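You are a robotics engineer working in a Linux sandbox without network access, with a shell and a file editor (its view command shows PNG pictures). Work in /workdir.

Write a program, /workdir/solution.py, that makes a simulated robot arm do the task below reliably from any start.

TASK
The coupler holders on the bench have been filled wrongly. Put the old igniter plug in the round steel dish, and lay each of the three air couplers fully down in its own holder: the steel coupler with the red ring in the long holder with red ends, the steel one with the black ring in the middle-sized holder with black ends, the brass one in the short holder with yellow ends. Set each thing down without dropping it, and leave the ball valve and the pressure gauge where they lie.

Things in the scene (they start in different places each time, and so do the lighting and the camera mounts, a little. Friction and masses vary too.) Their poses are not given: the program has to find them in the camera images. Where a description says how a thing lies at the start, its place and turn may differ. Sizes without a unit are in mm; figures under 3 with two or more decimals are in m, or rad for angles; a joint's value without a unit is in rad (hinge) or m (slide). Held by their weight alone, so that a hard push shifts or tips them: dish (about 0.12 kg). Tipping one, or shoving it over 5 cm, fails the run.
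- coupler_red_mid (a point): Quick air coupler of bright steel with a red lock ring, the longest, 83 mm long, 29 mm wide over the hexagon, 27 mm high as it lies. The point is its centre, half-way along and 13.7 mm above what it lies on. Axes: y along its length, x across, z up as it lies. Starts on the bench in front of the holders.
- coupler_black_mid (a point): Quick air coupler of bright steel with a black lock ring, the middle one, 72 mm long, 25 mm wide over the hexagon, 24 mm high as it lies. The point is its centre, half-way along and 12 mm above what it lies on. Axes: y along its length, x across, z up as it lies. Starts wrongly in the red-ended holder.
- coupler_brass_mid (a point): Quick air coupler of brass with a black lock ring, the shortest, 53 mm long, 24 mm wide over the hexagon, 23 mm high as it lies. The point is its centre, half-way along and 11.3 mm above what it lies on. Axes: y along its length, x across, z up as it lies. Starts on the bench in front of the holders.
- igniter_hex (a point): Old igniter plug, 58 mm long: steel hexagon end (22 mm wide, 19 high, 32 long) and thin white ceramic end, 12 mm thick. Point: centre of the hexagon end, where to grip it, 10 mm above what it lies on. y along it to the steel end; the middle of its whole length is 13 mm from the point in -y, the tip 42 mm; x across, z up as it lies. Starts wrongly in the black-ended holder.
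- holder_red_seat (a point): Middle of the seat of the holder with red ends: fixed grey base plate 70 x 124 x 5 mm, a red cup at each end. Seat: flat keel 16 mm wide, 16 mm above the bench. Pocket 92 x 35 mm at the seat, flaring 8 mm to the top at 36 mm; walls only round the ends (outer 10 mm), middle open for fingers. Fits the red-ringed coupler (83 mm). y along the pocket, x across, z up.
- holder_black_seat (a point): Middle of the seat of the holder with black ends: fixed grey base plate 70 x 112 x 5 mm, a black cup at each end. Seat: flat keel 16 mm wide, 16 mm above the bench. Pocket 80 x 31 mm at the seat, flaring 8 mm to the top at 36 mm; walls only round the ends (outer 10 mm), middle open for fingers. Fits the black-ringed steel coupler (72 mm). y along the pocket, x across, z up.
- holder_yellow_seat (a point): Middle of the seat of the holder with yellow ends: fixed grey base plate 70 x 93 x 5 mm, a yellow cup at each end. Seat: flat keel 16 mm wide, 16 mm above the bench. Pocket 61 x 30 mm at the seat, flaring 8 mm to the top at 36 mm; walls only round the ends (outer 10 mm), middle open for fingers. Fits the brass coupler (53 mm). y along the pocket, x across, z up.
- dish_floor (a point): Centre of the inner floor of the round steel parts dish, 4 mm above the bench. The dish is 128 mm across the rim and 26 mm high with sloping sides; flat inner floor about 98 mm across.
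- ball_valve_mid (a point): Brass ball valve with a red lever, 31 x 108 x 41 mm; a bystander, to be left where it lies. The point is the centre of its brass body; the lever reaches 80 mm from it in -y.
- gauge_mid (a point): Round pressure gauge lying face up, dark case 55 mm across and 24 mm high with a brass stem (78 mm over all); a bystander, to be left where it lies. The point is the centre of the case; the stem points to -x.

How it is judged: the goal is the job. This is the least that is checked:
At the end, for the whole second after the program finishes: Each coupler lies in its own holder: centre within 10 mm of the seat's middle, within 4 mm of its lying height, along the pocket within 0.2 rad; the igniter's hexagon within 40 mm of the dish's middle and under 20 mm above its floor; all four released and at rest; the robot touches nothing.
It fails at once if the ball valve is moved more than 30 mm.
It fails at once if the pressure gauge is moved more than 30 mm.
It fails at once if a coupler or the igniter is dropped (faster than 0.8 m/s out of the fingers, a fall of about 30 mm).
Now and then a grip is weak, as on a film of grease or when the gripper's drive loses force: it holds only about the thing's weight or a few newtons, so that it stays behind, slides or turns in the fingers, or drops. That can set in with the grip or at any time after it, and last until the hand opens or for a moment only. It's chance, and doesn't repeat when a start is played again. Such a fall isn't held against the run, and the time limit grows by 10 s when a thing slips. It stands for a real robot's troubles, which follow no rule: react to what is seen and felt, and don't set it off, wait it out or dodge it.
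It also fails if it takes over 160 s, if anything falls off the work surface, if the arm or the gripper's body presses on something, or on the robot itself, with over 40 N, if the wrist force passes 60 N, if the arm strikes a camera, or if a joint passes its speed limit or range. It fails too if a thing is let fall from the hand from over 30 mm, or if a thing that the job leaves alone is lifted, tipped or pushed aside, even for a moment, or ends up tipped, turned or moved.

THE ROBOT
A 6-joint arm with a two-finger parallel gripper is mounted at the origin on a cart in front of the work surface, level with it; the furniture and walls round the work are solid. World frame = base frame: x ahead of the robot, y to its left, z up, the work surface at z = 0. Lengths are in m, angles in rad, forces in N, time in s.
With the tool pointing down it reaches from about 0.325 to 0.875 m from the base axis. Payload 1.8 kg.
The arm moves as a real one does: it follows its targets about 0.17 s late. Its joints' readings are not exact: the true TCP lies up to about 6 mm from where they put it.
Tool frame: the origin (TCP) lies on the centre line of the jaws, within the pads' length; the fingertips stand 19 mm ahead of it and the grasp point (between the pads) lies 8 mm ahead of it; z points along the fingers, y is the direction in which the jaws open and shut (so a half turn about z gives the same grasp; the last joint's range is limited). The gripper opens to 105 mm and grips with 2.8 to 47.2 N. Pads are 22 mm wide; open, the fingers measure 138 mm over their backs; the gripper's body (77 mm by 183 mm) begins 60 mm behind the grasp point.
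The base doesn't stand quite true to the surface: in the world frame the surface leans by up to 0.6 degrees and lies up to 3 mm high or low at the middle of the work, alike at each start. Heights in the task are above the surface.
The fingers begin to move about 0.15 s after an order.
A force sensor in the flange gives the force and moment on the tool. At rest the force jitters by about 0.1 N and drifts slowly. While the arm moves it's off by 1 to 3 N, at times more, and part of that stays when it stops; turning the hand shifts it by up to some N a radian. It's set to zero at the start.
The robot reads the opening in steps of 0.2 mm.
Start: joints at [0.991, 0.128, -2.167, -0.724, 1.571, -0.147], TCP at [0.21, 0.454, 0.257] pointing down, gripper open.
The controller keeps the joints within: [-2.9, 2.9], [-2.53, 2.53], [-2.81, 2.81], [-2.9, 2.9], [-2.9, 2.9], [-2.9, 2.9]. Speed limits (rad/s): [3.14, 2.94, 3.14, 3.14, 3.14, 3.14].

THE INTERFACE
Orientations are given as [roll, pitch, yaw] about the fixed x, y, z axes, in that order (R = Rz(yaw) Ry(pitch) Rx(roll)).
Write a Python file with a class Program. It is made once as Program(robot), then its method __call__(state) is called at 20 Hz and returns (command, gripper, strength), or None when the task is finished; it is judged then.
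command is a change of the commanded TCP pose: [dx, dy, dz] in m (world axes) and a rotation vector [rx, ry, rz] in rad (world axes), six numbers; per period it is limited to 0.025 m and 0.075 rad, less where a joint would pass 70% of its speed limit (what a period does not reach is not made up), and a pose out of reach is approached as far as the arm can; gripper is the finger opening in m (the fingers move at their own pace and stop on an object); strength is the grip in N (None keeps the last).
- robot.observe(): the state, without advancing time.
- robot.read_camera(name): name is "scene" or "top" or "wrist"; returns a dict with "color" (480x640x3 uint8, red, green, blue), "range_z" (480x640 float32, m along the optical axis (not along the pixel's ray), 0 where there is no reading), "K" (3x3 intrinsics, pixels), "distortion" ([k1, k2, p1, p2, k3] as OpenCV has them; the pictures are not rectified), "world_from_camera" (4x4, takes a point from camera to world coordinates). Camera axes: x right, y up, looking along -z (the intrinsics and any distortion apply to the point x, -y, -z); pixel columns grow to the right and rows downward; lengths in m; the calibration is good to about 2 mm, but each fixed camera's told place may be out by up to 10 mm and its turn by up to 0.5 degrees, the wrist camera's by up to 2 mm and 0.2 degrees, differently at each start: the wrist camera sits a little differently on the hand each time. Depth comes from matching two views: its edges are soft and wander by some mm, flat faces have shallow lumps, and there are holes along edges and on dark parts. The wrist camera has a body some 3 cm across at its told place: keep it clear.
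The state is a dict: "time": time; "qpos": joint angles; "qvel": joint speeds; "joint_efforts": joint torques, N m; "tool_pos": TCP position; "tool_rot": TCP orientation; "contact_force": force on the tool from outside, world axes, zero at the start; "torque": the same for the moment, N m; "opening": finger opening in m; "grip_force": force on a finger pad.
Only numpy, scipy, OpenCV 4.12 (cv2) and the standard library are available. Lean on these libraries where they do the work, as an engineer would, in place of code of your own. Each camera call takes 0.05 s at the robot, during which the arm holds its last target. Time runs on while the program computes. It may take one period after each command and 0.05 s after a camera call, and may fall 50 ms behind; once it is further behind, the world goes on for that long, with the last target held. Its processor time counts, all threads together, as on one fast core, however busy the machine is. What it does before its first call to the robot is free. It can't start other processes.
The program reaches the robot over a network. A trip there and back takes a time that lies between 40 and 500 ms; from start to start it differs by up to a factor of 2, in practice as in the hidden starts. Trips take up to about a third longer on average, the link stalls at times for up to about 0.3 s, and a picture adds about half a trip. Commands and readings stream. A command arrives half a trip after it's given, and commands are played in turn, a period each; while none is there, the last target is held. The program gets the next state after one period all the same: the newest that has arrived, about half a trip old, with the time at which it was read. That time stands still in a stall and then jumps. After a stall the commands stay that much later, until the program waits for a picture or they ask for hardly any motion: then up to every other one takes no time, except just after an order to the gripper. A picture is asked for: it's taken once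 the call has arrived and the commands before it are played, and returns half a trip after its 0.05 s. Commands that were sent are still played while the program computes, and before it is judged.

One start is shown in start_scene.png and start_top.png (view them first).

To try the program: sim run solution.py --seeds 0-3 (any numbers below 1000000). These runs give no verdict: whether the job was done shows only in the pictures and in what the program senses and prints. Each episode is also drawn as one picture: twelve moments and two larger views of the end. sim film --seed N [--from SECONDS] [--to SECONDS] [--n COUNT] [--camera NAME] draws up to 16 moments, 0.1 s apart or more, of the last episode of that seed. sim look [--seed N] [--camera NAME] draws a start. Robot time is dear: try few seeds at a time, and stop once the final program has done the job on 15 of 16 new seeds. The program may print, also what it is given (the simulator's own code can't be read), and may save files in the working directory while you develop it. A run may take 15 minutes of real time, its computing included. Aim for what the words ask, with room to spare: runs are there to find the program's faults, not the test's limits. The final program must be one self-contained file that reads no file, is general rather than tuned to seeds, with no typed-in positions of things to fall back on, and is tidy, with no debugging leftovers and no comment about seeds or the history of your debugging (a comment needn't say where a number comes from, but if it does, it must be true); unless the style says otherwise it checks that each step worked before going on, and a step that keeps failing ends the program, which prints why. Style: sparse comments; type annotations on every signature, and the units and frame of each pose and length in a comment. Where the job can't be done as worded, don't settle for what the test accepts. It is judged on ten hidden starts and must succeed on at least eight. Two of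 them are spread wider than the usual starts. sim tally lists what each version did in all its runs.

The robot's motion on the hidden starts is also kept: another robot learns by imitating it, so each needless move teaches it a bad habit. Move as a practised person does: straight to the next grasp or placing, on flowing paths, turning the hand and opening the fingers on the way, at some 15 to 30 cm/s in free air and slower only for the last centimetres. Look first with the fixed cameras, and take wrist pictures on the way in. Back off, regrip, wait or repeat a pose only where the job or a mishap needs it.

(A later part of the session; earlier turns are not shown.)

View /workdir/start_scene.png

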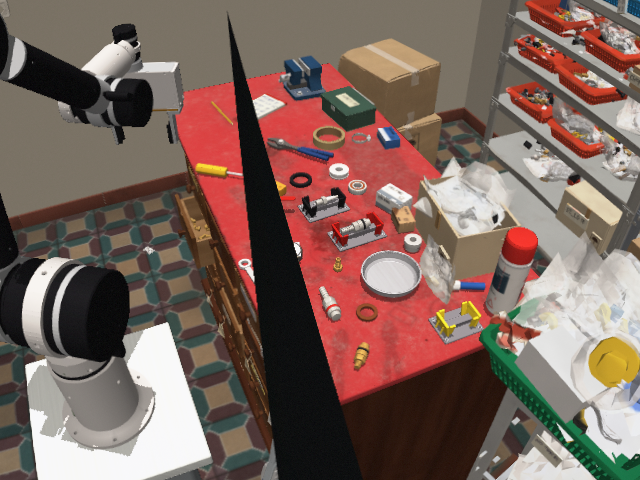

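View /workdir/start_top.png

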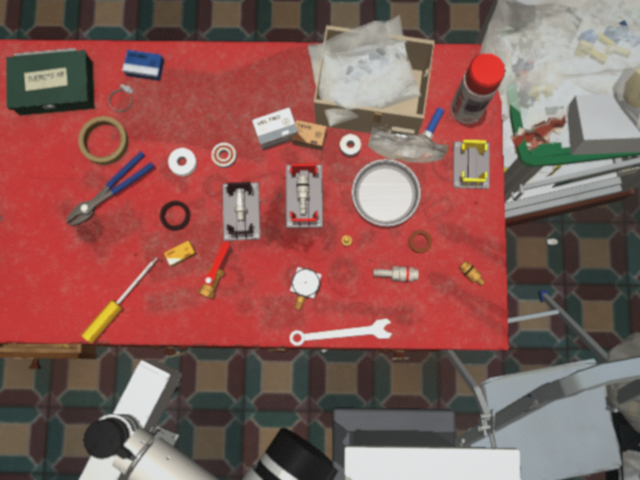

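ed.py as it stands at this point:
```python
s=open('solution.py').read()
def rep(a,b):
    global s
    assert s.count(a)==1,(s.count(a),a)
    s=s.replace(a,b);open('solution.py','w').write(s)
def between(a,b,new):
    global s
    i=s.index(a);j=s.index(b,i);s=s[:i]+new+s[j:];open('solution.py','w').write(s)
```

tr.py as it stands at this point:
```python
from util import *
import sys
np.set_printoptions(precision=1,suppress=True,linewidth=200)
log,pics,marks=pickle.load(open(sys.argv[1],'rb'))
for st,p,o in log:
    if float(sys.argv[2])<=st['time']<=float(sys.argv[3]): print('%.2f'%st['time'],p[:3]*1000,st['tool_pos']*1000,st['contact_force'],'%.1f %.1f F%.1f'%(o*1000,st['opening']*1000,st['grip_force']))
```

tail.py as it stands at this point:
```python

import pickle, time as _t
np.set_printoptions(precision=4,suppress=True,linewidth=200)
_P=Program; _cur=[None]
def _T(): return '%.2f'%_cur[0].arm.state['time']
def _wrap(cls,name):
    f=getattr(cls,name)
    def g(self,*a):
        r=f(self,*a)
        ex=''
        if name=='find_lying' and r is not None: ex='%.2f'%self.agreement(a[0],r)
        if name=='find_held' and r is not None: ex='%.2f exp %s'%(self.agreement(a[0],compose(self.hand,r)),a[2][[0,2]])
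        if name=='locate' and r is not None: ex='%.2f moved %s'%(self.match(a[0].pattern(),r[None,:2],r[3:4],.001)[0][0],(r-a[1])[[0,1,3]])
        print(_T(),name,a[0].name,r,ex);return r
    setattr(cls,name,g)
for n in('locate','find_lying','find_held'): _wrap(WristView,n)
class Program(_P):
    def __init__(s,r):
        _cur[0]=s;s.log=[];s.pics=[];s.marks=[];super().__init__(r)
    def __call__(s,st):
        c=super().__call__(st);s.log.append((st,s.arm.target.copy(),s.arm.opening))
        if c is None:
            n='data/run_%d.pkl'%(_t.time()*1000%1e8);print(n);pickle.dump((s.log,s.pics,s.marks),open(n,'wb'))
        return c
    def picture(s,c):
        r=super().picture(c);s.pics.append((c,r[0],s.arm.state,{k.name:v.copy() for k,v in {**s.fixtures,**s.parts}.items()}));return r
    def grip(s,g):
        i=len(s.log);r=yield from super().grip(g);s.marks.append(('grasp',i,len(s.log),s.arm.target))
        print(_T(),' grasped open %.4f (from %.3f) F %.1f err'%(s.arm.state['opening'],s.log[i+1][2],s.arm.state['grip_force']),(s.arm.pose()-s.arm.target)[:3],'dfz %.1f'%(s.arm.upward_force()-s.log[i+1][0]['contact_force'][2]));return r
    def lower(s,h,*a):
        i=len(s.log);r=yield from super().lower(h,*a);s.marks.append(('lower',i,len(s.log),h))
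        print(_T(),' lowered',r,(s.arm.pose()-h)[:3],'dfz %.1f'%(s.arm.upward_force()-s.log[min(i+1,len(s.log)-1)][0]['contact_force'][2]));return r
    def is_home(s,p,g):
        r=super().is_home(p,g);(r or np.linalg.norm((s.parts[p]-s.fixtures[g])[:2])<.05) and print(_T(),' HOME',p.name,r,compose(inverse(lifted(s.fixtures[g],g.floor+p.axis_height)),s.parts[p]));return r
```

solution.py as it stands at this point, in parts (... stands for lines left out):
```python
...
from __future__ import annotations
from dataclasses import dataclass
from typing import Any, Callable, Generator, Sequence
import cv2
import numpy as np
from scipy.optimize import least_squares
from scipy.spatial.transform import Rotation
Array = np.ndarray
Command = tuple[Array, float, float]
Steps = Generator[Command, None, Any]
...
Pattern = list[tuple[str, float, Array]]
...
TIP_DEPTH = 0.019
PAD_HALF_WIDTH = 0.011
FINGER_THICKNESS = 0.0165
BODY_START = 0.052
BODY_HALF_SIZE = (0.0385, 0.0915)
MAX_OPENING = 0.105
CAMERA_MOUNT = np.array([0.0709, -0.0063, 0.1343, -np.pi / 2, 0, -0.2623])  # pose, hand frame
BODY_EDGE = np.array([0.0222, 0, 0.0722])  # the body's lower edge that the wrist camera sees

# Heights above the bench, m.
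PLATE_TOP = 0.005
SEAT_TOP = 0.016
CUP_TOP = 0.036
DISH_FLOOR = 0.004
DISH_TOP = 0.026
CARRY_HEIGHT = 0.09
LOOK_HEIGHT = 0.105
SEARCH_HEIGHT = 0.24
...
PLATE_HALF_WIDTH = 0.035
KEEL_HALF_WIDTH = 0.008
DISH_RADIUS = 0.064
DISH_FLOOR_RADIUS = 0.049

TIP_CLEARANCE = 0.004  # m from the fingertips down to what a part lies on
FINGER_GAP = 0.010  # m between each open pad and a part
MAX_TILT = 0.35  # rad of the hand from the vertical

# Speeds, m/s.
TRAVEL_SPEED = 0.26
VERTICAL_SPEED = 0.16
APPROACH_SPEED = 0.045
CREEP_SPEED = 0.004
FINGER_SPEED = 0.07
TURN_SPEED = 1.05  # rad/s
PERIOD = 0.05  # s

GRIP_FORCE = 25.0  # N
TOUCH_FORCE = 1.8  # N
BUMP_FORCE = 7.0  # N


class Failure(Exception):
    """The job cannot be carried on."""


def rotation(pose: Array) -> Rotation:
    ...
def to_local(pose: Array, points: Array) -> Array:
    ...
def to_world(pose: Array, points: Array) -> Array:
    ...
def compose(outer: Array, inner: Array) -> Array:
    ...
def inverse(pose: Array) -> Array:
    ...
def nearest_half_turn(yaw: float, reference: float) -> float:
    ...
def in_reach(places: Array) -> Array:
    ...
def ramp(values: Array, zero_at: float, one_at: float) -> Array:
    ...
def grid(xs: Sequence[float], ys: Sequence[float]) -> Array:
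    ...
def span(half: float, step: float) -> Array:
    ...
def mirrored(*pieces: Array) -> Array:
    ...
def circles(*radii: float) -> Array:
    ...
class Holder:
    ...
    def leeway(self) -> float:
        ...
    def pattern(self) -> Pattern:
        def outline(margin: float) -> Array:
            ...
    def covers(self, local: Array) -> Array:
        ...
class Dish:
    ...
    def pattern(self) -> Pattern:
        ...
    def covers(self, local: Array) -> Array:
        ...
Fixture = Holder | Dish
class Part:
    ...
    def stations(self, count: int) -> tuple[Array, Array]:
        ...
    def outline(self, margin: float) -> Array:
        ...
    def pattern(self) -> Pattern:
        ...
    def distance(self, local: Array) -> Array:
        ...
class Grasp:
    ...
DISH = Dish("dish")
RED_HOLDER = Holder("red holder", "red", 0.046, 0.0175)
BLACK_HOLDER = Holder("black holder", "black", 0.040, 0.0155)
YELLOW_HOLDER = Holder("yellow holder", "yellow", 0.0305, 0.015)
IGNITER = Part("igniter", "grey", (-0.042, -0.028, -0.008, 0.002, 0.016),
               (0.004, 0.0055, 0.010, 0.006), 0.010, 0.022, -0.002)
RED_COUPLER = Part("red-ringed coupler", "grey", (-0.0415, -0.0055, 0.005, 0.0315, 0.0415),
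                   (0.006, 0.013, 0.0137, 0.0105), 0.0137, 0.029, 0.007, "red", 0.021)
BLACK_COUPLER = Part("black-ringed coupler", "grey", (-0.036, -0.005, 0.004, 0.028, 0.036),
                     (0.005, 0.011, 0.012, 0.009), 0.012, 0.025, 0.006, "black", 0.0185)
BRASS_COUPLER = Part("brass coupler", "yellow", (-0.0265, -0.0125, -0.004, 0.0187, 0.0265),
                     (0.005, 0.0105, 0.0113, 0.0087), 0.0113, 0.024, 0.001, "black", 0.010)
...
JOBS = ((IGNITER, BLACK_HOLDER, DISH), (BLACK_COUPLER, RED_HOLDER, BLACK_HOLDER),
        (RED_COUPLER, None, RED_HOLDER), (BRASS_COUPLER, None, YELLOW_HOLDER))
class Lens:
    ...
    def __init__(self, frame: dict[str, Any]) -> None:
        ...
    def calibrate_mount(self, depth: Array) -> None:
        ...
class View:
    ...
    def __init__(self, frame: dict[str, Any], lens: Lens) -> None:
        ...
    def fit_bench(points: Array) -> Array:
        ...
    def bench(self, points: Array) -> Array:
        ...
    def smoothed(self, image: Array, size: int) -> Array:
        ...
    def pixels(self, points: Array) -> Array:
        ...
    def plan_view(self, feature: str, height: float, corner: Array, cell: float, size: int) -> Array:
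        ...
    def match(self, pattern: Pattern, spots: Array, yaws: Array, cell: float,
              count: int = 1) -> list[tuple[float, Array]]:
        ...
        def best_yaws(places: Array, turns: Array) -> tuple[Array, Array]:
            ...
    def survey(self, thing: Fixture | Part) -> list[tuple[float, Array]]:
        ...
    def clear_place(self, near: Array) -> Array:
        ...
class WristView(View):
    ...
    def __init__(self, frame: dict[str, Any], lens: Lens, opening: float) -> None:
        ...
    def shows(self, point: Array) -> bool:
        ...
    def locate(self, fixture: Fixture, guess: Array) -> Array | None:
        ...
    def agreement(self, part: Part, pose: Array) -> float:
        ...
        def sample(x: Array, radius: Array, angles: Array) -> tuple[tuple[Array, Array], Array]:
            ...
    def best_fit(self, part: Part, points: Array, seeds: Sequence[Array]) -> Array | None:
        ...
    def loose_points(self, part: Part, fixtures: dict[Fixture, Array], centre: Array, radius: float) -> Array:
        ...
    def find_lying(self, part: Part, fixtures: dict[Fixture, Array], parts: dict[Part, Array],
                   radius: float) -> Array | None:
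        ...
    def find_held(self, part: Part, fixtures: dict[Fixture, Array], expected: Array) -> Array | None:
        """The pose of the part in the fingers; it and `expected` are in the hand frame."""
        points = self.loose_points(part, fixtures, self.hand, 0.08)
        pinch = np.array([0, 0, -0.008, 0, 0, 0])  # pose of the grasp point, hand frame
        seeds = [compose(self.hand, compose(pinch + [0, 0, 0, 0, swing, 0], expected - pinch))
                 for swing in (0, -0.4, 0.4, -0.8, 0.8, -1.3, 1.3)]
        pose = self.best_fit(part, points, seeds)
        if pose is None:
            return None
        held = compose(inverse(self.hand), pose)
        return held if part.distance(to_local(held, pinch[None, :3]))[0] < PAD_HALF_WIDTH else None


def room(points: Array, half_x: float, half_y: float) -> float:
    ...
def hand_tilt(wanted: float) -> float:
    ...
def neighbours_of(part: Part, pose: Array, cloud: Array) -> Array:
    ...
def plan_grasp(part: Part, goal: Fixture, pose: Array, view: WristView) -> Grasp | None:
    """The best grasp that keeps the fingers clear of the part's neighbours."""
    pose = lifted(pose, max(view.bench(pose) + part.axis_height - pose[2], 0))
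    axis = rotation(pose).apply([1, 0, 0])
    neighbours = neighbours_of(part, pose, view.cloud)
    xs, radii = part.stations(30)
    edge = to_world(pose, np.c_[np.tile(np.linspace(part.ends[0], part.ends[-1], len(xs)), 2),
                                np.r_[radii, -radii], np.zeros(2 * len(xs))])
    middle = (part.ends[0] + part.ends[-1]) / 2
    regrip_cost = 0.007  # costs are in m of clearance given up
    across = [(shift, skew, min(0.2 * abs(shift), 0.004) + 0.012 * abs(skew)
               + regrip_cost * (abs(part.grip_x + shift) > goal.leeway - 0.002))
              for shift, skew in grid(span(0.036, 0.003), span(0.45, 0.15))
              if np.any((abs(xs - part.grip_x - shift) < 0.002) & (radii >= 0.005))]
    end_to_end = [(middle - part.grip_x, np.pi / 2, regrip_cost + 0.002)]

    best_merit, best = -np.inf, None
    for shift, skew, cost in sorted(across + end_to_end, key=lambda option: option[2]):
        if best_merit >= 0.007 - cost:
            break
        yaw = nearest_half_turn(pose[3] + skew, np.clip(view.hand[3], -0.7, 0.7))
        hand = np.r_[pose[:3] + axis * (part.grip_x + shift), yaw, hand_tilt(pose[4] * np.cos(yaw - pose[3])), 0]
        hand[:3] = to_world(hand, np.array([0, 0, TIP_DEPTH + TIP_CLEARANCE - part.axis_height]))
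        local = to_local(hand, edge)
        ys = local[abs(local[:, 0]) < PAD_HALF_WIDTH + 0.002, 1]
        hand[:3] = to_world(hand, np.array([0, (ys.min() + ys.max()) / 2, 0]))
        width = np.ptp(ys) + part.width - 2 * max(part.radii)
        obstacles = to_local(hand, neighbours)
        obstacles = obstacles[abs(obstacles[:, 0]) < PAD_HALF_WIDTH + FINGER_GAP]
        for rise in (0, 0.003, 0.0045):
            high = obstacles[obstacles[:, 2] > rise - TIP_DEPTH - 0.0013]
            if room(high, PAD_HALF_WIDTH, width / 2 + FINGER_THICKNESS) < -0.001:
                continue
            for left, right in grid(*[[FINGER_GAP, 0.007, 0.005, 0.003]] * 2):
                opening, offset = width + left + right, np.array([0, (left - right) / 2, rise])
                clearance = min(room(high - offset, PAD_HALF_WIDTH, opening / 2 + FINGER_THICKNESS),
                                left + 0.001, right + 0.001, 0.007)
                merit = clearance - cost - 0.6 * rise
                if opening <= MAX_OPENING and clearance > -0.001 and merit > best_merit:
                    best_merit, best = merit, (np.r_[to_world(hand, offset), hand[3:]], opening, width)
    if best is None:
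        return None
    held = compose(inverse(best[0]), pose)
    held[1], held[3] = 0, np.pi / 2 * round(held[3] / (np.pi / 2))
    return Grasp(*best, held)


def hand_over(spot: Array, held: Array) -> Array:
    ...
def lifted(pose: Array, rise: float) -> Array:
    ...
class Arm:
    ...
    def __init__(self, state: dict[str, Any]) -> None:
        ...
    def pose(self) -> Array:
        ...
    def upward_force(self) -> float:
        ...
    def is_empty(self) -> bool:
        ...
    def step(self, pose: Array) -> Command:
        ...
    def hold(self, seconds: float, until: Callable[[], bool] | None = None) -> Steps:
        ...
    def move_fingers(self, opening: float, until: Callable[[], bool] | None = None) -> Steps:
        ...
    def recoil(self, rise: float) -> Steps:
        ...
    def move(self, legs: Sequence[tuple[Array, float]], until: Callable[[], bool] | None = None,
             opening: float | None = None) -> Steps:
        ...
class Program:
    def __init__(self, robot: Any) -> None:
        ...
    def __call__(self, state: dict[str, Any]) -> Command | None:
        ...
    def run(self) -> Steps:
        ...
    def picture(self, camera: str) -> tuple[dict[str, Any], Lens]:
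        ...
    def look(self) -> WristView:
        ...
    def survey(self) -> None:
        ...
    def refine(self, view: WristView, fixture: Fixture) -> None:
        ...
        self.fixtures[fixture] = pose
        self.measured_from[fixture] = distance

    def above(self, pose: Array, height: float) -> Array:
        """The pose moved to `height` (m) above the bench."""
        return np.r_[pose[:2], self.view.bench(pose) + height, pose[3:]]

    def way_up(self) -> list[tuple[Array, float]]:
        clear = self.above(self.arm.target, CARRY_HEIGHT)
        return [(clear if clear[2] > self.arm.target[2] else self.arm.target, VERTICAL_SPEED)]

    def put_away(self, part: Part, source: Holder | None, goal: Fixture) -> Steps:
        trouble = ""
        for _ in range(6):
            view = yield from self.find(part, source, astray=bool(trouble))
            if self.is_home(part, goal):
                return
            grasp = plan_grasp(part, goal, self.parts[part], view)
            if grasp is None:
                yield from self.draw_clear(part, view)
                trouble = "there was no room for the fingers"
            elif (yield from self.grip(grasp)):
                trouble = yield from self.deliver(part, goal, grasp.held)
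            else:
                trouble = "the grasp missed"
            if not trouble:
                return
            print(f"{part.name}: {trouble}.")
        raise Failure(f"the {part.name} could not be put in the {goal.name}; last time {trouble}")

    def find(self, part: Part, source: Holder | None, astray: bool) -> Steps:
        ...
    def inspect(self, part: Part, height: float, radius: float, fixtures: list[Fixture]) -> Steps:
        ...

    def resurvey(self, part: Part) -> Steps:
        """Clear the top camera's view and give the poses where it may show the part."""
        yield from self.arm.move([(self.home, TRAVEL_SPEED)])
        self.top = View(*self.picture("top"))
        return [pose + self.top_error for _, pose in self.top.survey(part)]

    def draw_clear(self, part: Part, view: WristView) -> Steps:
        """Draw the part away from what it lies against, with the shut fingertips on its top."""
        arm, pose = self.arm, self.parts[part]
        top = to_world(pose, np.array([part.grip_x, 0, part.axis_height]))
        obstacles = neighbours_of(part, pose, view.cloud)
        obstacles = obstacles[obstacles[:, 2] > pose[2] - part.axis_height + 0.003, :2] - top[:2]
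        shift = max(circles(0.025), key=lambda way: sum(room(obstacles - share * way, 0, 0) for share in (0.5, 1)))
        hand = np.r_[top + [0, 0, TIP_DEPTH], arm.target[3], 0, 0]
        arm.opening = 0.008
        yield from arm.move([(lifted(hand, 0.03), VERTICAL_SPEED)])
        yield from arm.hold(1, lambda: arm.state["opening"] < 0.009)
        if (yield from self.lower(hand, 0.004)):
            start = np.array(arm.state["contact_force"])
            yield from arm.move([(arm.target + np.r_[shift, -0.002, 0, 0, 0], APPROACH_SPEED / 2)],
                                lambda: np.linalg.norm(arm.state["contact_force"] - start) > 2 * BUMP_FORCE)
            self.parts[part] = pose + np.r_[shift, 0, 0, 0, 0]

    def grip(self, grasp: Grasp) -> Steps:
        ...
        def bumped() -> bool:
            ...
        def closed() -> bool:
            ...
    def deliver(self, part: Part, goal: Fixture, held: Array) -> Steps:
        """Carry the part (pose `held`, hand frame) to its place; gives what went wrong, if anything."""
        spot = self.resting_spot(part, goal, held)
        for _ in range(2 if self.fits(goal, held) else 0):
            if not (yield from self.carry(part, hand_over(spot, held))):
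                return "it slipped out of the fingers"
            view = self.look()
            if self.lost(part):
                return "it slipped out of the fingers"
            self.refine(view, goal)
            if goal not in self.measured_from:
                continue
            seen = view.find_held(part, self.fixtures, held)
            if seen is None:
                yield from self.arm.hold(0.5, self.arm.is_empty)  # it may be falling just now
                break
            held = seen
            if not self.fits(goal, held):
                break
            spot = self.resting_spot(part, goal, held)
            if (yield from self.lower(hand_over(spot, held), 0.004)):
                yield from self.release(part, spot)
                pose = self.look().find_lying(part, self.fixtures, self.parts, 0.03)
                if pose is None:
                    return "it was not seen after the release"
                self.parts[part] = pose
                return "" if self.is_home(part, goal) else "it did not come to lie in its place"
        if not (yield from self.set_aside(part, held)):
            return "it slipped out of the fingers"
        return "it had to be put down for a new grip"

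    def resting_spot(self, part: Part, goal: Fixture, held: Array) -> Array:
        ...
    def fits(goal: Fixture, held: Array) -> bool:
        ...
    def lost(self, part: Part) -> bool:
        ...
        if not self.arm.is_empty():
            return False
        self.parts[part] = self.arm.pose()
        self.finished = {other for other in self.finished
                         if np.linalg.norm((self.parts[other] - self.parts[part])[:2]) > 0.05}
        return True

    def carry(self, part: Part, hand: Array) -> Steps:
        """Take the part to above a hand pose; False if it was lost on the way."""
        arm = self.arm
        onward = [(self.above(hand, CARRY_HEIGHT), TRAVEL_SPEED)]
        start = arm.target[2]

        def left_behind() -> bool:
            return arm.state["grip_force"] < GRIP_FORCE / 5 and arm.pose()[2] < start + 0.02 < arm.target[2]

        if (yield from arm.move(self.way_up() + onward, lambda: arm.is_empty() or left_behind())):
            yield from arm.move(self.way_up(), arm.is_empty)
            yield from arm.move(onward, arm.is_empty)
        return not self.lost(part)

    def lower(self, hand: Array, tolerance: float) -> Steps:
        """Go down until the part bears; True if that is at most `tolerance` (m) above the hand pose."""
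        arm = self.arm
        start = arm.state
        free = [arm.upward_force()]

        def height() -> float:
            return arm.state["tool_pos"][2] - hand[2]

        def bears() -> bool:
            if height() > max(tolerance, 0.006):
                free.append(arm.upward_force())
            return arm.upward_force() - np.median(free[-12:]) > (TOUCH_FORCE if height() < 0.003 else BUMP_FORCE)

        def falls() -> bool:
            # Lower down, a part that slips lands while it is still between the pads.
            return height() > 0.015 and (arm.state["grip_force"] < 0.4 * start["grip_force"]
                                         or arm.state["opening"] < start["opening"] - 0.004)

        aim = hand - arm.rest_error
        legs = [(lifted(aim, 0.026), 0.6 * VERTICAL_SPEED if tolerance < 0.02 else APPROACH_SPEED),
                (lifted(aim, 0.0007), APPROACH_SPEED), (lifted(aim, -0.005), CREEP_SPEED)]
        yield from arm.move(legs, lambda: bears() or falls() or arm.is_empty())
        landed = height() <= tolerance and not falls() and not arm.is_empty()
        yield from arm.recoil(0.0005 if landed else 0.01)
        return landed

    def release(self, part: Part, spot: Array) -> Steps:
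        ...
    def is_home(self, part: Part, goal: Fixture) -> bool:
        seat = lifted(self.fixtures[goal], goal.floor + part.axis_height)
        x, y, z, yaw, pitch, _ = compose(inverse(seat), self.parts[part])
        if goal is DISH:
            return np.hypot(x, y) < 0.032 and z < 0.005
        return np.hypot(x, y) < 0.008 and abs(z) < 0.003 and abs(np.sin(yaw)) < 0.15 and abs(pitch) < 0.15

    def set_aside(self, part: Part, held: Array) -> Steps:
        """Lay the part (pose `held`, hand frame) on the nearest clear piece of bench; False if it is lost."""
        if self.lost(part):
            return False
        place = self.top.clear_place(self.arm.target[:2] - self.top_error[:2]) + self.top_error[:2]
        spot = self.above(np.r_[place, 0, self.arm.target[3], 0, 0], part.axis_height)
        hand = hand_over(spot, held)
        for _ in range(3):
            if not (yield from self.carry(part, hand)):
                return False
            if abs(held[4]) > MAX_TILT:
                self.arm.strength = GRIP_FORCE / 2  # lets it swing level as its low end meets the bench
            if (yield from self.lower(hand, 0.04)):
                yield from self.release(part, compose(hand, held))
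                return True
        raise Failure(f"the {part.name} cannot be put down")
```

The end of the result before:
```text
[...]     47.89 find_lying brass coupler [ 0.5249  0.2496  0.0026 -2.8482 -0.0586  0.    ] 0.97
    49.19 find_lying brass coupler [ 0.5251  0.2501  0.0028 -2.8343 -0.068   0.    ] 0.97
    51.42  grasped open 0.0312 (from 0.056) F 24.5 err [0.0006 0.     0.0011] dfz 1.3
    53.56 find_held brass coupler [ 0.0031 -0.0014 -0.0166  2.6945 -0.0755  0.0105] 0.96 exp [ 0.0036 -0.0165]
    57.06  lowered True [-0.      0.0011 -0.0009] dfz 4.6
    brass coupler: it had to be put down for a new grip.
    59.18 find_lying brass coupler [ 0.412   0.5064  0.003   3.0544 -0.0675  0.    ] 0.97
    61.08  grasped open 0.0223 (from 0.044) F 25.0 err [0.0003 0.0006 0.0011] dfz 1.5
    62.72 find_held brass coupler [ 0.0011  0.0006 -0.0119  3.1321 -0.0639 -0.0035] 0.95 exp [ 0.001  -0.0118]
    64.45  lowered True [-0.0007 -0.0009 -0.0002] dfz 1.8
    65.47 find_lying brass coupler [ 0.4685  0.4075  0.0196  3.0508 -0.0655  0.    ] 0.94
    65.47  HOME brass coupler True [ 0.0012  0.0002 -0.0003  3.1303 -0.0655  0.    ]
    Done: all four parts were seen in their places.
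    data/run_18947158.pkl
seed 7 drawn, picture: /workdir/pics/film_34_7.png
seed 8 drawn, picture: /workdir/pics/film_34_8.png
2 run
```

```bash
cd /workdir; python3 - <<'E'
from ed import *
between("    def draw_clear(","    def grip(","")
rep('''            if grasp is None:
                yield from self.draw_clear(part, view)
                trouble = "there was no room for the fingers"
            elif (yield''','''            if grasp is None:
                raise Failure(f"there is no room for the fingers round the {part.name}")
            if (yield''')
rep("[0.0222, 0, 0.0722]","[0.0223, 0, 0.0726]")
rep("> goal.leeway - 0.002))","> goal.leeway - 0.002 or abs(skew) > 0.35))")
rep('''        if (yield from self.arm.move(self.way_up()''' if False else "TOUCH_FORCE = 1.8","TOUCH_FORCE = 1.8")
E
cat > inject3.py <<'E'

_Q=Program
class Program(_Q):
    def __init__(s,r):
        s.done=set();s.weak=0;s.blind=2;super().__init__(r)
    def inspect(s,p,*a):
        r=yield from super().inspect(p,*a)
        if p is BRASS_COUPLER and s.blind: s.blind-=1;print('BLIND');return False
        s.p=p;return r
    def grip(s,g):
        if s.p not in s.done and s.p in (RED_COUPLER,BLACK_COUPLER):
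            s.done.add(s.p);d=-.019*np.cos(g.held[3]);g.hand[:3]=to_world(g.hand,np.array([d,0,-.001]));g.held[0]-=d
            r=yield from super().grip(g);s.weak=int(np.random.default_rng().choice([9,12,25]));print('WEAK',s.weak);return r
        return (yield from super().grip(g))
    def __call__(s,st):
        c=super().__call__(st)
        if c is not None and s.weak: s.weak-=1;return c[0],c[1],3.0
        return c
E
cat solution.py tail.py inject3.py > drop.py; sim run drop.py --seeds 9,10 | grep -v locate
```

```text
seed 9: ran (70.04 s, 1.12 s of it while the program computed)
  peaks (forces smoothed over 0.04 s; joint_speed as a share of its limit): {'wrist_N': 57.8, 'joint_speed': 0.53}
  printed:
    4.00 find_lying igniter [ 0.6172  0.1103  0.0177 -2.916  -0.0401  0.    ] 0.92
    6.03  grasped open 0.0207 (from 0.042) F 25.2 err [0.0005 0.0004 0.0012] dfz 1.3
    7.86 find_held igniter [-0.002  -0.0006 -0.0138  3.1322 -0.0421  0.    ] 0.90 exp [-0.002  -0.0129]
    9.75  lowered True [-0.0003 -0.0001  0.0003] dfz 4.5
    10.73 find_lying igniter [ 0.5043  0.2267  0.0073 -2.9147 -0.0357  0.    ] 0.95
    10.73  HOME igniter True [-0.0065 -0.002   0.0003 -2.8297 -0.0357  0.    ]
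    13.25 find_lying black-ringed coupler [ 0.5531 -0.0749  0.0195  0.1707 -0.0215  0.    ] 0.95
    15.22  grasped open 0.0227 (from 0.045) F 8.5 err [0.0007 0.0003 0.0013] dfz 1.4
    WEAK 12
    17.98 find_held black-ringed coupler [ 0.0108 -0.0006 -0.0116  0.1418  0.9239 -0.0001] 0.95 exp [ 0.013  -0.0111]
    21.24  lowered True [-0.0002  0.0008  0.003 ] dfz 17.0
    black-ringed coupler: it had to be put down for a new grip.
    23.45 find_lying black-ringed coupler [ 0.6436  0.2107  0.0029  0.0648 -0.0188  0.    ] 0.96
    25.51  grasped open 0.0231 (from 0.045) F 25.0 err [0.0005 0.0004 0.0012] dfz 0.4
    27.43 find_held black-ringed coupler [-0.0065 -0.0009 -0.0114  0.0006 -0.0141 -0.0002] 0.94 exp [-0.006  -0.0111]
    29.25  lowered True [ 0.0001  0.     -0.0002] dfz 2.7
    30.25 find_lying black-ringed coupler [ 0.6261  0.111   0.0194  0.2189 -0.017   0.    ] 0.89
    30.25  HOME black-ringed coupler True [ 0.0016 -0.0002 -0.0002  0.0019 -0.017   0.    ]
    32.81 find_lying red-ringed coupler [ 0.4572  0.0927  0.0068  2.0486 -0.0002  0.    ] 0.96
    34.80  grasped open 0.0247 (from 0.046) F 24.9 err [0.0004 0.0004 0.0012] dfz 1.9
    WEAK 9
    38.20 find_held red-ringed coupler [-0.0122 -0.0012 -0.0096 -3.0961  0.4016 -0.0014] 0.93 exp [-0.012  -0.0093]
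    41.45  lowered True [-0.0001  0.0002  0.0027] dfz 35.5
    red-ringed coupler: it had to be put down for a new grip.
    43.67 find_lying red-ringed coupler [ 0.6351  0.0094  0.0034 -2.8589 -0.1134  0.    ] 0.96
    45.74  grasped open 0.0269 (from 0.049) F 25.0 err [ 0.0004 -0.0003  0.001 ] dfz 0.9
    47.53 find_held red-ringed coupler [ 0.0084 -0.0006 -0.0105 -3.1218 -0.0067 -0.0043] 0.92 exp [ 0.007  -0.0093]
    49.26  lowered True [-0.0007  0.0008  0.0001] dfz 4.2
    50.24 find_lying red-ringed coupler [ 0.5586 -0.0752  0.0204 -2.9875 -0.1134  0.    ] 0.93
    50.24  HOME red-ringed coupler True [ 0.0021  0.0004 -0.0013 -3.1145 -0.1134  0.    ]
    53.52 find_lying brass coupler [ 0.4537  0.4321  0.0036 -0.7686 -0.0472  0.    ] 0.92
    BLIND
    54.98 find_lying brass coupler [ 0.4544  0.4331  0.003  -0.7878 -0.0377  0.    ] 0.93
    BLIND
    60.72 find_lying brass coupler [ 0.4543  0.4323  0.0037 -0.7893 -0.0472  0.    ] 0.96
    62.71  grasped open 0.0225 (from 0.041) F 17.4 err [0.0003 0.0002 0.0011] dfz 0.6
    64.58 find_held brass coupler [-0.0007 -0.0008 -0.0119 -0.0154 -0.0431 -0.004 ] 0.88 exp [-0.001  -0.0117]
    66.60  lowered True [ 0.0008  0.0001 -0.0003] dfz 4.1
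    67.63 find_lying brass coupler [ 0.5487  0.3561  0.0196 -0.2171 -0.043   0.    ] 0.88
    67.63  HOME brass coupler True [ 0.0019  0.0011 -0.0002 -0.0125 -0.043   0.    ]
    Done: all four parts were seen in their places.
    data/run_19211830.pkl
seed 10: stopped at 39.13 s: the force at the wrist passed 60 N (39.13 s, 0.96 s of it while the program computed)
  peaks (forces smoothed over 0.04 s; joint_speed as a share of its limit): {'wrist_N': 61.06, 'joint_speed': 0.39}
  printed:
    3.22 find_lying igniter [ 0.5815  0.2712  0.0178 -3.0003 -0.0377  0.    ] 0.88
    5.38  grasped open 0.0211 (from 0.042) F 11.0 err [0.0004 0.0004 0.001 ] dfz 0.3
    7.29 find_held igniter [-0.0027  0.0011 -0.0134 -3.1373 -0.0429 -0.0008] 0.92 exp [-0.002  -0.0129]
    9.12  lowered True [-0.0005  0.0007  0.0002] dfz 2.5
    9.96 find_lying igniter [ 0.4571  0.3604  0.0074 -2.9912 -0.0293  0.    ] 0.93
    9.96  HOME igniter True [-0.0079 -0.0004  0.0003 -2.9412 -0.0293  0.    ]
    12.35 find_lying black-ringed coupler [ 0.6115  0.1263  0.019  -0.1456 -0.0094  0.    ] 0.95
    14.28  grasped open 0.0217 (from 0.045) F 25.1 err [-0.0002 -0.0001  0.0007] dfz -0.0
    WEAK 12
    16.74 find_held black-ringed coupler None 
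    20.27  lowered True [-0.0001  0.001   0.0015] dfz 3.1
    black-ringed coupler: it had to be put down for a new grip.
    22.06 find_lying black-ringed coupler [ 0.5938  0.3735  0.003   0.1485 -0.0224  0.    ] 0.96
    24.08  grasped open 0.0231 (from 0.045) F 25.0 err [0.0005 0.0003 0.0011] dfz 1.1
    25.69 find_held black-ringed coupler [-0.0072  0.0012 -0.0118  0.007  -0.0292  0.0005] 0.94 exp [-0.006  -0.0111]
    27.56  lowered True [ 0.0002  0.0003 -0.0002] dfz 3.2
    28.51 find_lying black-ringed coupler [ 0.59    0.2728  0.0197  0.1813 -0.0157  0.    ] 0.93
    28.51  HOME black-ringed coupler True [ 0.0018  0.     -0.0002  0.0043 -0.0157  0.    ]
    30.68 find_lying red-ringed coupler [ 0.4984  0.1726  0.0063 -1.9785  0.0045  0.    ] 0.93
    32.64  grasped open 0.0247 (from 0.049) F 25.0 err [0.0003 0.0006 0.0011] dfz 0.2
    WEAK 12
    35.96 find_held red-ringed coupler None 
seed 9 drawn, picture: /workdir/pics/film_36_9.png
seed 10 drawn, picture: /workdir/pics/film_36_10.png
2 run
```

```bash
cd /workdir; python3 tr.py data/run_19211830.pkl 40.9 42.2;python3 tr.py data/run_19211830.pkl 20.6 21.9;  sim film --seed 10 --from 33 --to 39.1 --n 16 --camera wrist; cp $(ls -t pics/* | head -1) a.png;  sim film --seed 10 --from 16.5 --to 20.5 --n 4 --camera wrist; cp $(ls -t pics/* | head -1) b.png
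```

View /workdir/a.png

View /workdir/b.png

```text
40.94 [646.6  20.4   9.8] [647.   21.   30.9] [-2.  -2.7 -1.7] 0.0 24.5 F12.4
40.99 [646.6  20.4   9.4] [647.   21.   28.7] [-2.7 -2.2 -1.2] 0.0 24.5 F12.4
41.02 [646.6  20.4   9.2] [647.   21.   27.5] [-2.5 -2.1 -1.6] 0.0 24.5 F12.4
41.06 [646.6  20.4   9. ] [647.   21.   25.7] [-2.2 -2.3 -1.5] 0.0 24.5 F12.4
41.14 [646.6  20.4   8.8] [647.   21.   21.9] [-1.9 -2.6 -0.9] 0.0 24.5 F12.4
41.19 [646.6  20.4   8.6] [647.   21.   19.7] [-2.2 -2.2 -1.3] 0.0 24.5 F12.4
41.23 [646.6  20.4   8.4] [646.9  21.   17.8] [-1.9 -2.8 -1.4] 0.0 24.5 F12.4
41.26 [646.6  20.4   8.2] [646.8  21.   16.8] [-2.3 -2.3 -1.9] 0.0 24.5 F12.4
41.31 [646.6  20.4   8. ] [646.7  21.   14.8] [-2.4 -2.3 -1.5] 0.0 24.5 F12.4
41.36 [646.6  20.4  12.8] [646.8  21.   13.5] [-10.2  -2.   15.3] 0.0 24.5 F20.8
41.45 [646.6  20.4  12.8] [647.   21.   13.1] [-23.4  -1.3  34. ] 27.4 24.5 F30.1
41.48 [646.6  20.4  12.8] [647.   21.   13.1] [-24.5  -1.9  34.3] 30.3 24.5 F30.2
41.53 [646.6  20.4  12.8] [647.   21.   13.1] [-25.6  -1.5  34.2] 33.2 24.5 F30.2
41.58 [646.6  20.4  12.8] [647.   21.   13.1] [-26.6  -1.7  34.1] 36.1 24.5 F30.1
41.64 [646.6  20.4  12.8] [647.1  21.   13.1] [-29.7  -1.3  40.2] 39.0 24.5 F33.0
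41.69 [646.6  20.4  12.8] [647.1  21.   13. ] [-32.6  -0.3  45.6] 39.0 24.5 F35.8
41.69 [646.6  20.4  12.8] [647.1  21.   13. ] [-32.6  -0.3  45.6] 39.0 24.5 F35.8
41.69 [646.6  20.4  12.8] [647.1  21.   13. ] [-32.6  -0.3  45.6] 39.0 24.5 F35.8
41.83 [646.6  20.4  12.8] [647.1  21.   12.9] [-34.8  -0.   47.5] 39.0 24.5 F36.7
41.89 [646.6  20.4  12.8] [647.1  21.   12.9] [-34.7   0.3  47.6] 39.0 24.5 F36.7
41.94 [646.6  20.4  13. ] [647.1  21.   12.9] [-32.5  -0.9  45.5] 39.0 24.7 F27.1
41.98 [646.6  20.4  13.7] [647.3  20.5  13. ] [-23.8  -5.   39.3] 39.0 26.1 F19.9
42.03 [646.6  20.4  15.4] [647.3  19.5  13.2] [-17.3 -13.5  34.5] 39.0 28.7 F17.6
42.08 [646.6  20.4  18.6] [647.4  18.4  13.3] [-12.4 -22.3  31. ] 39.0 31.4 F15.8
42.10 [646.6  20.4  23.4] [647.5  18.   13.3] [-12.5 -27.   30.8] 39.0 32.6 F15.5
42.12 [646.6  20.4  29.7] [647.7  17.7  13.4] [ -8.1 -25.2  25.5] 39.0 34.0 F13.1
42.17 [646.6  20.4  37. ] [648.1  17.9  13.6] [ -4.6 -18.9  21.1] 39.0 36.8 F10.7
20.62 [626.9 209.3  13.2] [627.1 210.3  38.7] [-2.4 -2.2 -1.1] 0.0 22.1 F12.4
20.65 [626.9 209.3  11.9] [627.1 210.3  37.2] [-2.  -2.3 -0.9] 0.0 22.1 F12.4
20.70 [626.9 209.3  10.9] [627.1 210.3  34.9] [-2.1 -2.3 -0.9] 0.0 22.1 F12.4
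20.77 [626.9 209.3  10.3] [627.1 210.3  31.9] [-2.5 -3.1 -1. ] 0.0 22.1 F12.4
20.82 [626.9 209.3  10. ] [627.1 210.3  29.7] [-2.8 -2.3 -0.8] 0.0 22.1 F12.4
20.86 [626.9 209.3   9.7] [627.1 210.3  27.8] [-2.7 -2.  -0.7] 0.0 22.1 F12.4
20.86 [626.9 209.3   9.5] [627.1 210.3  27.8] [-2.7 -2.  -0.7] 0.0 22.1 F12.4
20.86 [626.9 209.3   9.3] [627.1 210.3  27.8] [-2.7 -2.  -0.7] 0.0 22.1 F12.4
21.01 [626.9 209.3   9.1] [627.4 210.4  21.6] [-2.7 -3.1  0.6] 0.0 22.1 F12.4
21.06 [626.9 209.3   8.9] [627.4 210.3  19.4] [-3.  -2.5  0.9] 0.0 21.9 F12.4
21.11 [626.9 209.3   8.7] [627.3 210.3  17.2] [-3.1 -2.5  0.6] 0.0 21.9 F12.5
21.16 [626.9 209.3   8.5] [627.1 210.3  15.2] [-3.3 -2.5  0.5] 0.0 21.9 F12.5
21.21 [626.9 209.3  13.5] [627.3 210.3  14.2] [-11.7  -4.8  11.8] 0.0 21.9 F18.8
21.24 [626.9 209.3  13.5] [627.4 210.4  14.1] [-16.9  -5.8  16.7] 25.2 21.9 F21.0
21.29 [626.9 209.3  13.5] [627.5 210.4  14. ] [-21.4  -6.8  21.1] 28.5 21.9 F23.4
21.34 [626.9 209.3  13.5] [627.6 210.4  14. ] [-22.9  -7.5  23.3] 31.7 21.9 F24.1
21.42 [626.9 209.3  13.5] [627.8 210.5  14. ] [-23.7  -7.3  23.8] 35.0 21.9 F24.6
21.47 [626.9 209.3  13.5] [628.  210.5  14. ] [-24.5  -7.1  25. ] 35.0 21.9 F25.1
21.48 [626.9 209.3  13.5] [628.  210.5  14. ] [-24.5  -7.5  25.4] 35.0 21.9 F25.4
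21.48 [626.9 209.3  13.5] [628.  210.5  14. ] [-24.5  -7.5  25.4] 35.0 21.9 F25.4
21.52 [626.9 209.3  13.5] [628.  210.5  14. ] [-25.5  -7.5  26.4] 35.0 21.9 F25.9
21.57 [626.9 209.3  13.5] [628.1 210.5  13.9] [-27.4  -8.1  28.2] 35.0 21.9 F26.9
21.71 [626.9 209.3  13.6] [628.1 210.5  13.9] [-28.4  -8.   29.3] 35.0 21.9 F27.3
21.77 [626.9 209.3  14.3] [628.1 210.5  13.9] [-28.6  -8.3  29.4] 35.0 21.9 F27.3
21.82 [626.9 209.3  16.1] [628.4 210.2  14.1] [-5.  -6.  17.7] 35.0 23.7 F8.8
21.87 [626.9 209.3  19.3] [628.5 209.4  14.1] [ -7.6 -13.4  20. ] 35.0 26.3 F10.0
picture: /workdir/pics/part_2_10.png
picture: /workdir/pics/part_3_10.png
```

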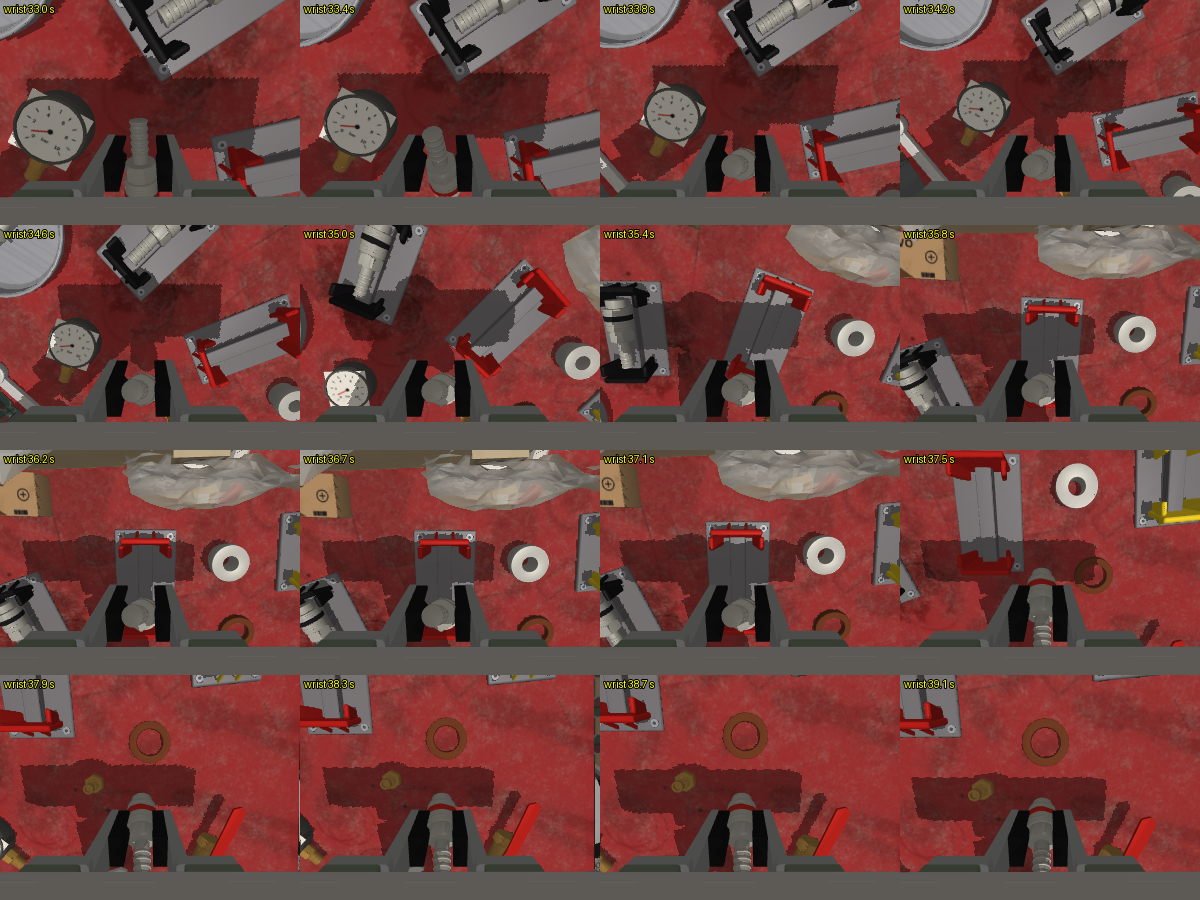

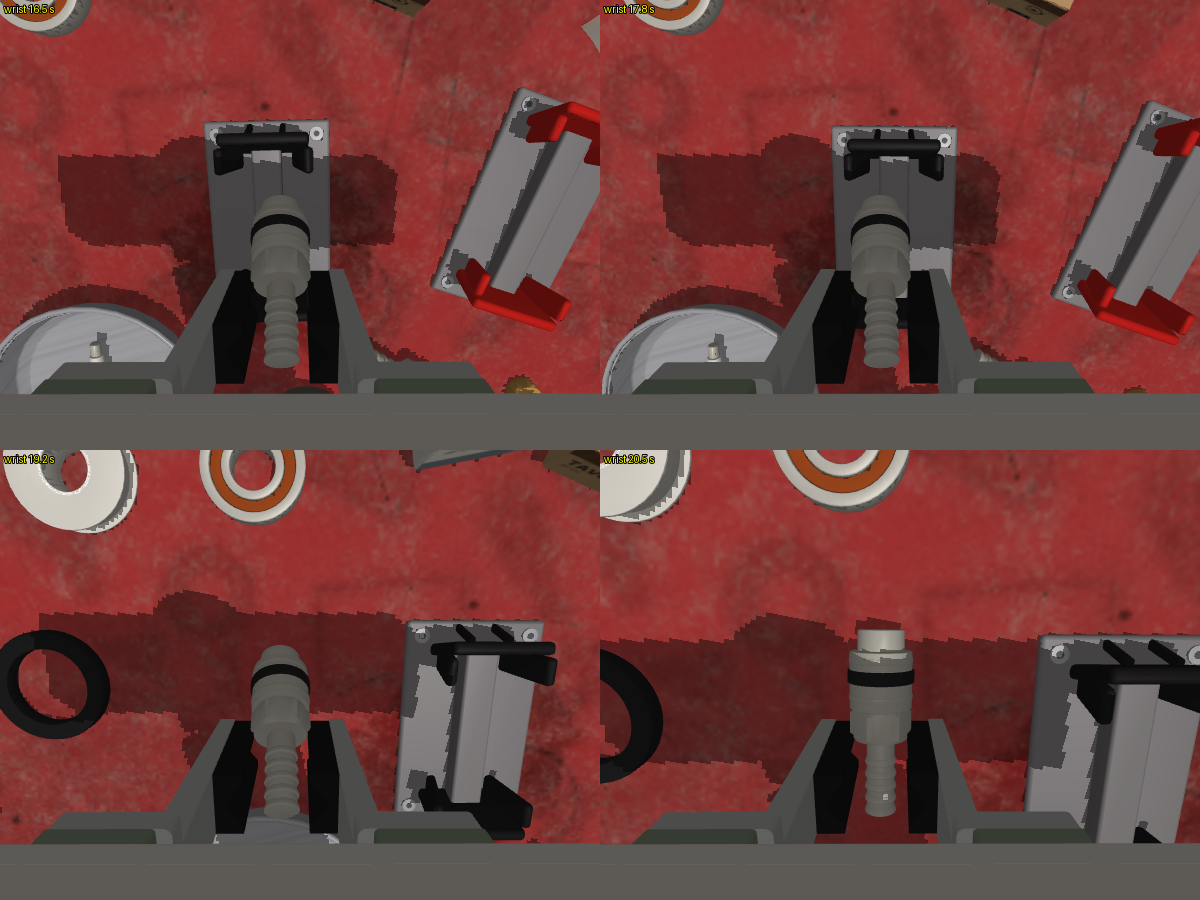

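```bash
cd /workdir; python3 - <<'E'
from ed import *
rep("CREEP_SPEED = 0.004\n","FEELING_SPEED = 0.015\nCREEP_SPEED = 0.004\n")
rep("GRIP_FORCE = 25.0  # N\n","GRIP_FORCE = 25.0  # N\nLIGHT_GRIP_FORCE = 8.0  # N\n")
rep("MAX_TILT = 0.35","MAX_HANG = 0.045  # m that a part reaches lower when it has swung in the fingers\nMAX_TILT = 0.35")
rep('''    def lower(self, hand: Array, tolerance: float) -> Steps:
        """Go down until the part bears; True if that is at most `tolerance` (m) above the hand pose."""
        arm = self.arm
''','''    def lower(self, hand: Array, floor: float, tolerance: float, speed: float) -> Steps:
        """Go down at `speed` (m/s) until the part bears, keeping the fingertips above z = `floor` (m).

        True if the hand got to within `tolerance` (m) above the hand pose.
        """
        arm = self.arm
        lowest = floor + TIP_CLEARANCE / 2 + TIP_DEPTH * np.cos(hand[4]) + PAD_HALF_WIDTH * abs(np.sin(hand[4]))
        hand = lifted(hand, max(lowest - hand[2], 0))
''')
between("        aim = hand - arm.rest_error","        landed =",'''        def stops() -> bool:
            return bears() or falls() or arm.is_empty()

        aim = hand - arm.rest_error
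        legs = [(lifted(aim, max(tolerance, 0.026)), 0.6 * VERTICAL_SPEED), (lifted(aim, 0.001), speed),
                (lifted(aim, max(lowest - hand[2], -0.005)), CREEP_SPEED)]
        if not (yield from arm.move(legs, stops)):
            yield from arm.hold(1, lambda: stops() or height() < 0.001)
''')
rep("self.lower(hand_over(spot, held), 0.004)","self.lower(hand_over(spot, held), floor, 0.004, APPROACH_SPEED)")
rep('''            if (yield from self.lower(hand_over(spot''','''            floor = self.fixtures[goal][2] + min(goal.floor, PLATE_TOP)
            if (yield from self.lower(hand_over(spot''')
rep('''    def carry(self, part: Part, hand: Array) -> Steps:
        """Take the part to above a hand pose; False if it was lost on the way."""''','''    def carry(self, part: Part, hand: Array, height: float = CARRY_HEIGHT) -> Steps:
        """Take the part over a hand pose at `height` (m) above the bench; False if it is lost."""''')
rep("onward = [(self.above(hand, CARRY_HEIGHT)","onward = [(self.above(hand, height)")
rep("arm.move(self.way_up() + onward","arm.move(self.way_up(height) + onward")
rep("arm.move(self.way_up(), arm.is_empty)","arm.move(self.way_up(height), arm.is_empty)")
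rep('''    def way_up(self) -> list[tuple[Array, float]]:
        clear = self.above(self.arm.target, CARRY_HEIGHT)''','''    def way_up(self, height: float = CARRY_HEIGHT) -> list[tuple[Array, float]]:
        """The leg that brings the hand at least `height` (m) above the bench."""
        clear = self.above(self.arm.target, height)''')
rep('''            if not (yield from self.carry(part, hand)):
                return False
            if abs(held[4]) > MAX_TILT:
                self.arm.strength = GRIP_FORCE / 2  # lets it swing level as its low end meets the bench
            if (yield from self.lower(hand, 0.04)):
                yield from self.release(part, compose(hand, held))
''','''            if not (yield from self.carry(part, hand, CARRY_HEIGHT + MAX_HANG * hanging)):
                return False
            if hanging:
                self.arm.strength = LIGHT_GRIP_FORCE  # lets it swing level as its low end meets the bench
            if (yield from self.lower(hand, self.view.bench(hand), tolerance, speed)):
                yield from self.release(part, spot)
''')
rep('''        hand = hand_over(spot, held)
        for _ in range(3):''','''        hand = hand_over(spot, held)
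        if hanging:
            hand = self.above(hand, TIP_DEPTH + TIP_CLEARANCE)
        tolerance, speed = (MAX_HANG, FEELING_SPEED) if hanging else (0.01, APPROACH_SPEED)
        for _ in range(3):''')
rep("def set_aside(self, part: Part, held: Array)","def set_aside(self, part: Part, held: Array, hanging: bool)")
rep("self.set_aside(part, held))","self.set_aside(part, held, hanging=seen is None or abs(seen[4]) > MAX_TILT))")
rep('''        spot = self.resting_spot(part, goal, held)
        for _ in''','''        spot, seen = self.resting_spot(part, goal, held), held
        for _ in''')
rep('''compose(pinch + [0, 0, 0, 0, swing, 0], expected - pinch))
                 for swing in''','''compose(pinch + [0, 0, -slide, 0, swing, 0], expected - pinch))
                 for slide in (0, 0.01) for swing in''')
t=open('tail.py').read()
t=t.replace("for k,v in {**s.fixtures,**s.parts}.items()}));return r","for k,v in {**s.fixtures,**s.parts}.items()}));return r")
open('tail.py','w').write(t)
E
sed -i 's/choice(\[9,12,25\])/choice([12])/; s/s.blind=2/s.blind=0/' inject3.py; cat solution.py tail.py inject3.py > drop.py; sim run drop.py --seeds 9,10 | grep -v locate | grep -v -e igniter -e brass
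```

```text
seed 9: ran (68.33 s, 1.25 s of it while the program computed)
  peaks (forces smoothed over 0.04 s; joint_speed as a share of its limit): {'wrist_N': 10.87, 'joint_speed': 0.5}
  printed:
    5.99  grasped open 0.0207 (from 0.042) F 25.2 err [0.0002 0.0003 0.0011] dfz 1.3
    9.75  lowered True [-0.0001  0.0002  0.0003] dfz 2.0
    13.30 find_lying black-ringed coupler [ 0.5529 -0.075   0.0197  0.1689 -0.023   0.    ] 0.94
    15.28  grasped open 0.0227 (from 0.045) F 8.7 err [0.0008 0.0003 0.0013] dfz 0.6
    WEAK 12
    18.08 find_held black-ringed coupler [ 0.0102 -0.0007 -0.0113  0.1066  0.9152 -0.0004] 0.93 exp [ 0.013  -0.0111]
    19.84  lowered False [0.003  0.001  0.1188] dfz -1.7
    24.82  lowered True [-0.0008  0.0009  0.0009] dfz -0.1
    black-ringed coupler: it had to be put down for a new grip.
    27.03 find_lying black-ringed coupler [ 0.6417  0.2109  0.0031  0.0786 -0.0215  0.    ] 0.96
    29.20  grasped open 0.0231 (from 0.045) F 25.0 err [0.0005 0.0004 0.0011] dfz 0.5
    31.06 find_held black-ringed coupler [-0.0063 -0.0011 -0.0114  0.0024 -0.0207  0.0002] 0.89 exp [-0.006  -0.0111]
    33.07  lowered True [ 0.0005 -0.0005 -0.0003] dfz 4.3
    34.10 find_lying black-ringed coupler [ 0.6264  0.1106  0.0196  0.2176 -0.0184  0.    ] 0.93
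    34.10  HOME black-ringed coupler True [ 0.002  -0.0007 -0.0002  0.0006 -0.0184  0.    ]
    36.75 find_lying red-ringed coupler [0.4572 0.0927 0.007  2.0533 0.0043 0.    ] 0.96
    38.81  grasped open 0.0247 (from 0.046) F 25.0 err [0.0003 0.0004 0.001 ] dfz 1.5
    WEAK 12
    42.08 find_held red-ringed coupler None 
    44.33  lowered False [-0.0002 -0.0045  0.1152] dfz -0.8
    47.19  lowered True [0.0002 0.0005 0.0323] dfz 6.8
    red-ringed coupler: it had to be put down for a new grip.
    49.02 find_lying red-ringed coupler [ 0.6564  0.0065  0.0038 -2.8074 -0.12    0.    ] 0.91
    51.17  grasped open 0.0279 (from 0.049) F 4.7 err [ 0.0003 -0.0009  0.001 ] dfz -0.0
    53.02 find_held red-ringed coupler [ 0.0093  0.0002 -0.0106 -3.0656  0.0035 -0.0045] 0.91 exp [ 0.007  -0.0093]
    54.57  lowered True [-0.0023  0.0016  0.0003] dfz 3.8
    55.50 find_lying red-ringed coupler [ 0.5575 -0.0752  0.0206 -3.0119 -0.1145  0.    ] 0.95
    55.50  HOME red-ringed coupler True [ 0.0015  0.0008 -0.0013  3.1342 -0.1145  0.    ]
    60.98  grasped open 0.0223 (from 0.041) F 25.0 err [-0.0001  0.0001  0.0007] dfz -0.8
    64.97  lowered True [ 0.0014 -0.0004 -0.0001] dfz 3.5
    Done: all four parts were seen in their places.
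    data/run_19498066.pkl
seed 10: ran (68.63 s, 1.32 s of it while the program computed)
  peaks (forces smoothed over 0.04 s; joint_speed as a share of its limit): {'wrist_N': 9.15, 'joint_speed': 0.39}
  printed:
    5.38  grasped open 0.0215 (from 0.042) F 4.9 err [0.0004 0.0004 0.001 ] dfz 0.1
    9.33  lowered True [-0.0003  0.001   0.0002] dfz 2.6
    12.57 find_lying black-ringed coupler [ 0.6116  0.1263  0.019  -0.1449 -0.0116  0.    ] 0.95
    14.47  grasped open 0.0215 (from 0.045) F 25.1 err [-0.0009  0.0002  0.0003] dfz 1.0
    WEAK 12
    16.93 find_held black-ringed coupler None 
    19.07  lowered False [ 0.0005 -0.0005  0.1154] dfz 0.9
    24.38  lowered True [ 0.0015 -0.0002 -0.0007] dfz 2.3
    black-ringed coupler: it had to be put down for a new grip.
    26.12 find_lying black-ringed coupler [ 0.5948  0.3712  0.0029  0.1145 -0.0242  0.    ] 0.96
    28.18  grasped open 0.0231 (from 0.045) F 24.9 err [0.0004 0.0005 0.0012] dfz 1.2
    29.90 find_held black-ringed coupler [-0.0077  0.001  -0.0124  0.0189 -0.0333  0.0014] 0.93 exp [-0.006  -0.0111]
    31.72  lowered True [ 0.0004  0.     -0.0003] dfz 2.9
    32.54 find_lying black-ringed coupler [ 0.5901  0.2726  0.0197  0.1961 -0.0135  0.    ] 0.92
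    32.54  HOME black-ringed coupler True [ 0.0018 -0.0002 -0.0001  0.0191 -0.0135  0.    ]
    34.68 find_lying red-ringed coupler [ 0.4985  0.1725  0.0063 -1.9792  0.0034  0.    ] 0.94
    36.66  grasped open 0.0257 (from 0.049) F 4.7 err [0.0003 0.0005 0.0011] dfz 0.6
    WEAK 12
    39.91 find_held red-ringed coupler None 
    42.41  lowered False [0.0028 0.0006 0.1138] dfz -0.9
    47.41  lowered True [ 0.     -0.0003 -0.0003] dfz 1.1
    red-ringed coupler: it had to be put down for a new grip.
    49.29 find_lying red-ringed coupler [ 0.446   0.0468  0.006   2.9531 -0.1354  0.    ] 0.95
    51.37  grasped open 0.0263 (from 0.049) F 25.0 err [0.0003 0.0004 0.001 ] dfz 1.6
    53.44 find_held red-ringed coupler [ 0.0083  0.0006 -0.01    3.1103  0.0052  0.0061] 0.92 exp [ 0.007  -0.0093]
    54.92  lowered True [-0.0008  0.0005  0.0009] dfz 5.4
    55.73 find_lying red-ringed coupler [ 0.618   0.1252  0.0207  2.9445 -0.1315  0.    ] 0.96
    55.73  HOME red-ringed coupler True [ 0.0023  0.0007 -0.0006  3.114  -0.1315  0.    ]
    60.28  grasped open 0.0225 (from 0.044) F 19.8 err [0.0003 0.0006 0.0012] dfz 0.9
    65.52  lowered True [ 0.0005 -0.0004 -0.0001] dfz 3.1
    Done: all four parts were seen in their places.
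    data/run_19493752.pkl
seed 9 drawn, picture: /workdir/pics/film_38_9.png
seed 10 drawn, picture: /workdir/pics/film_38_10.png
2 run
```

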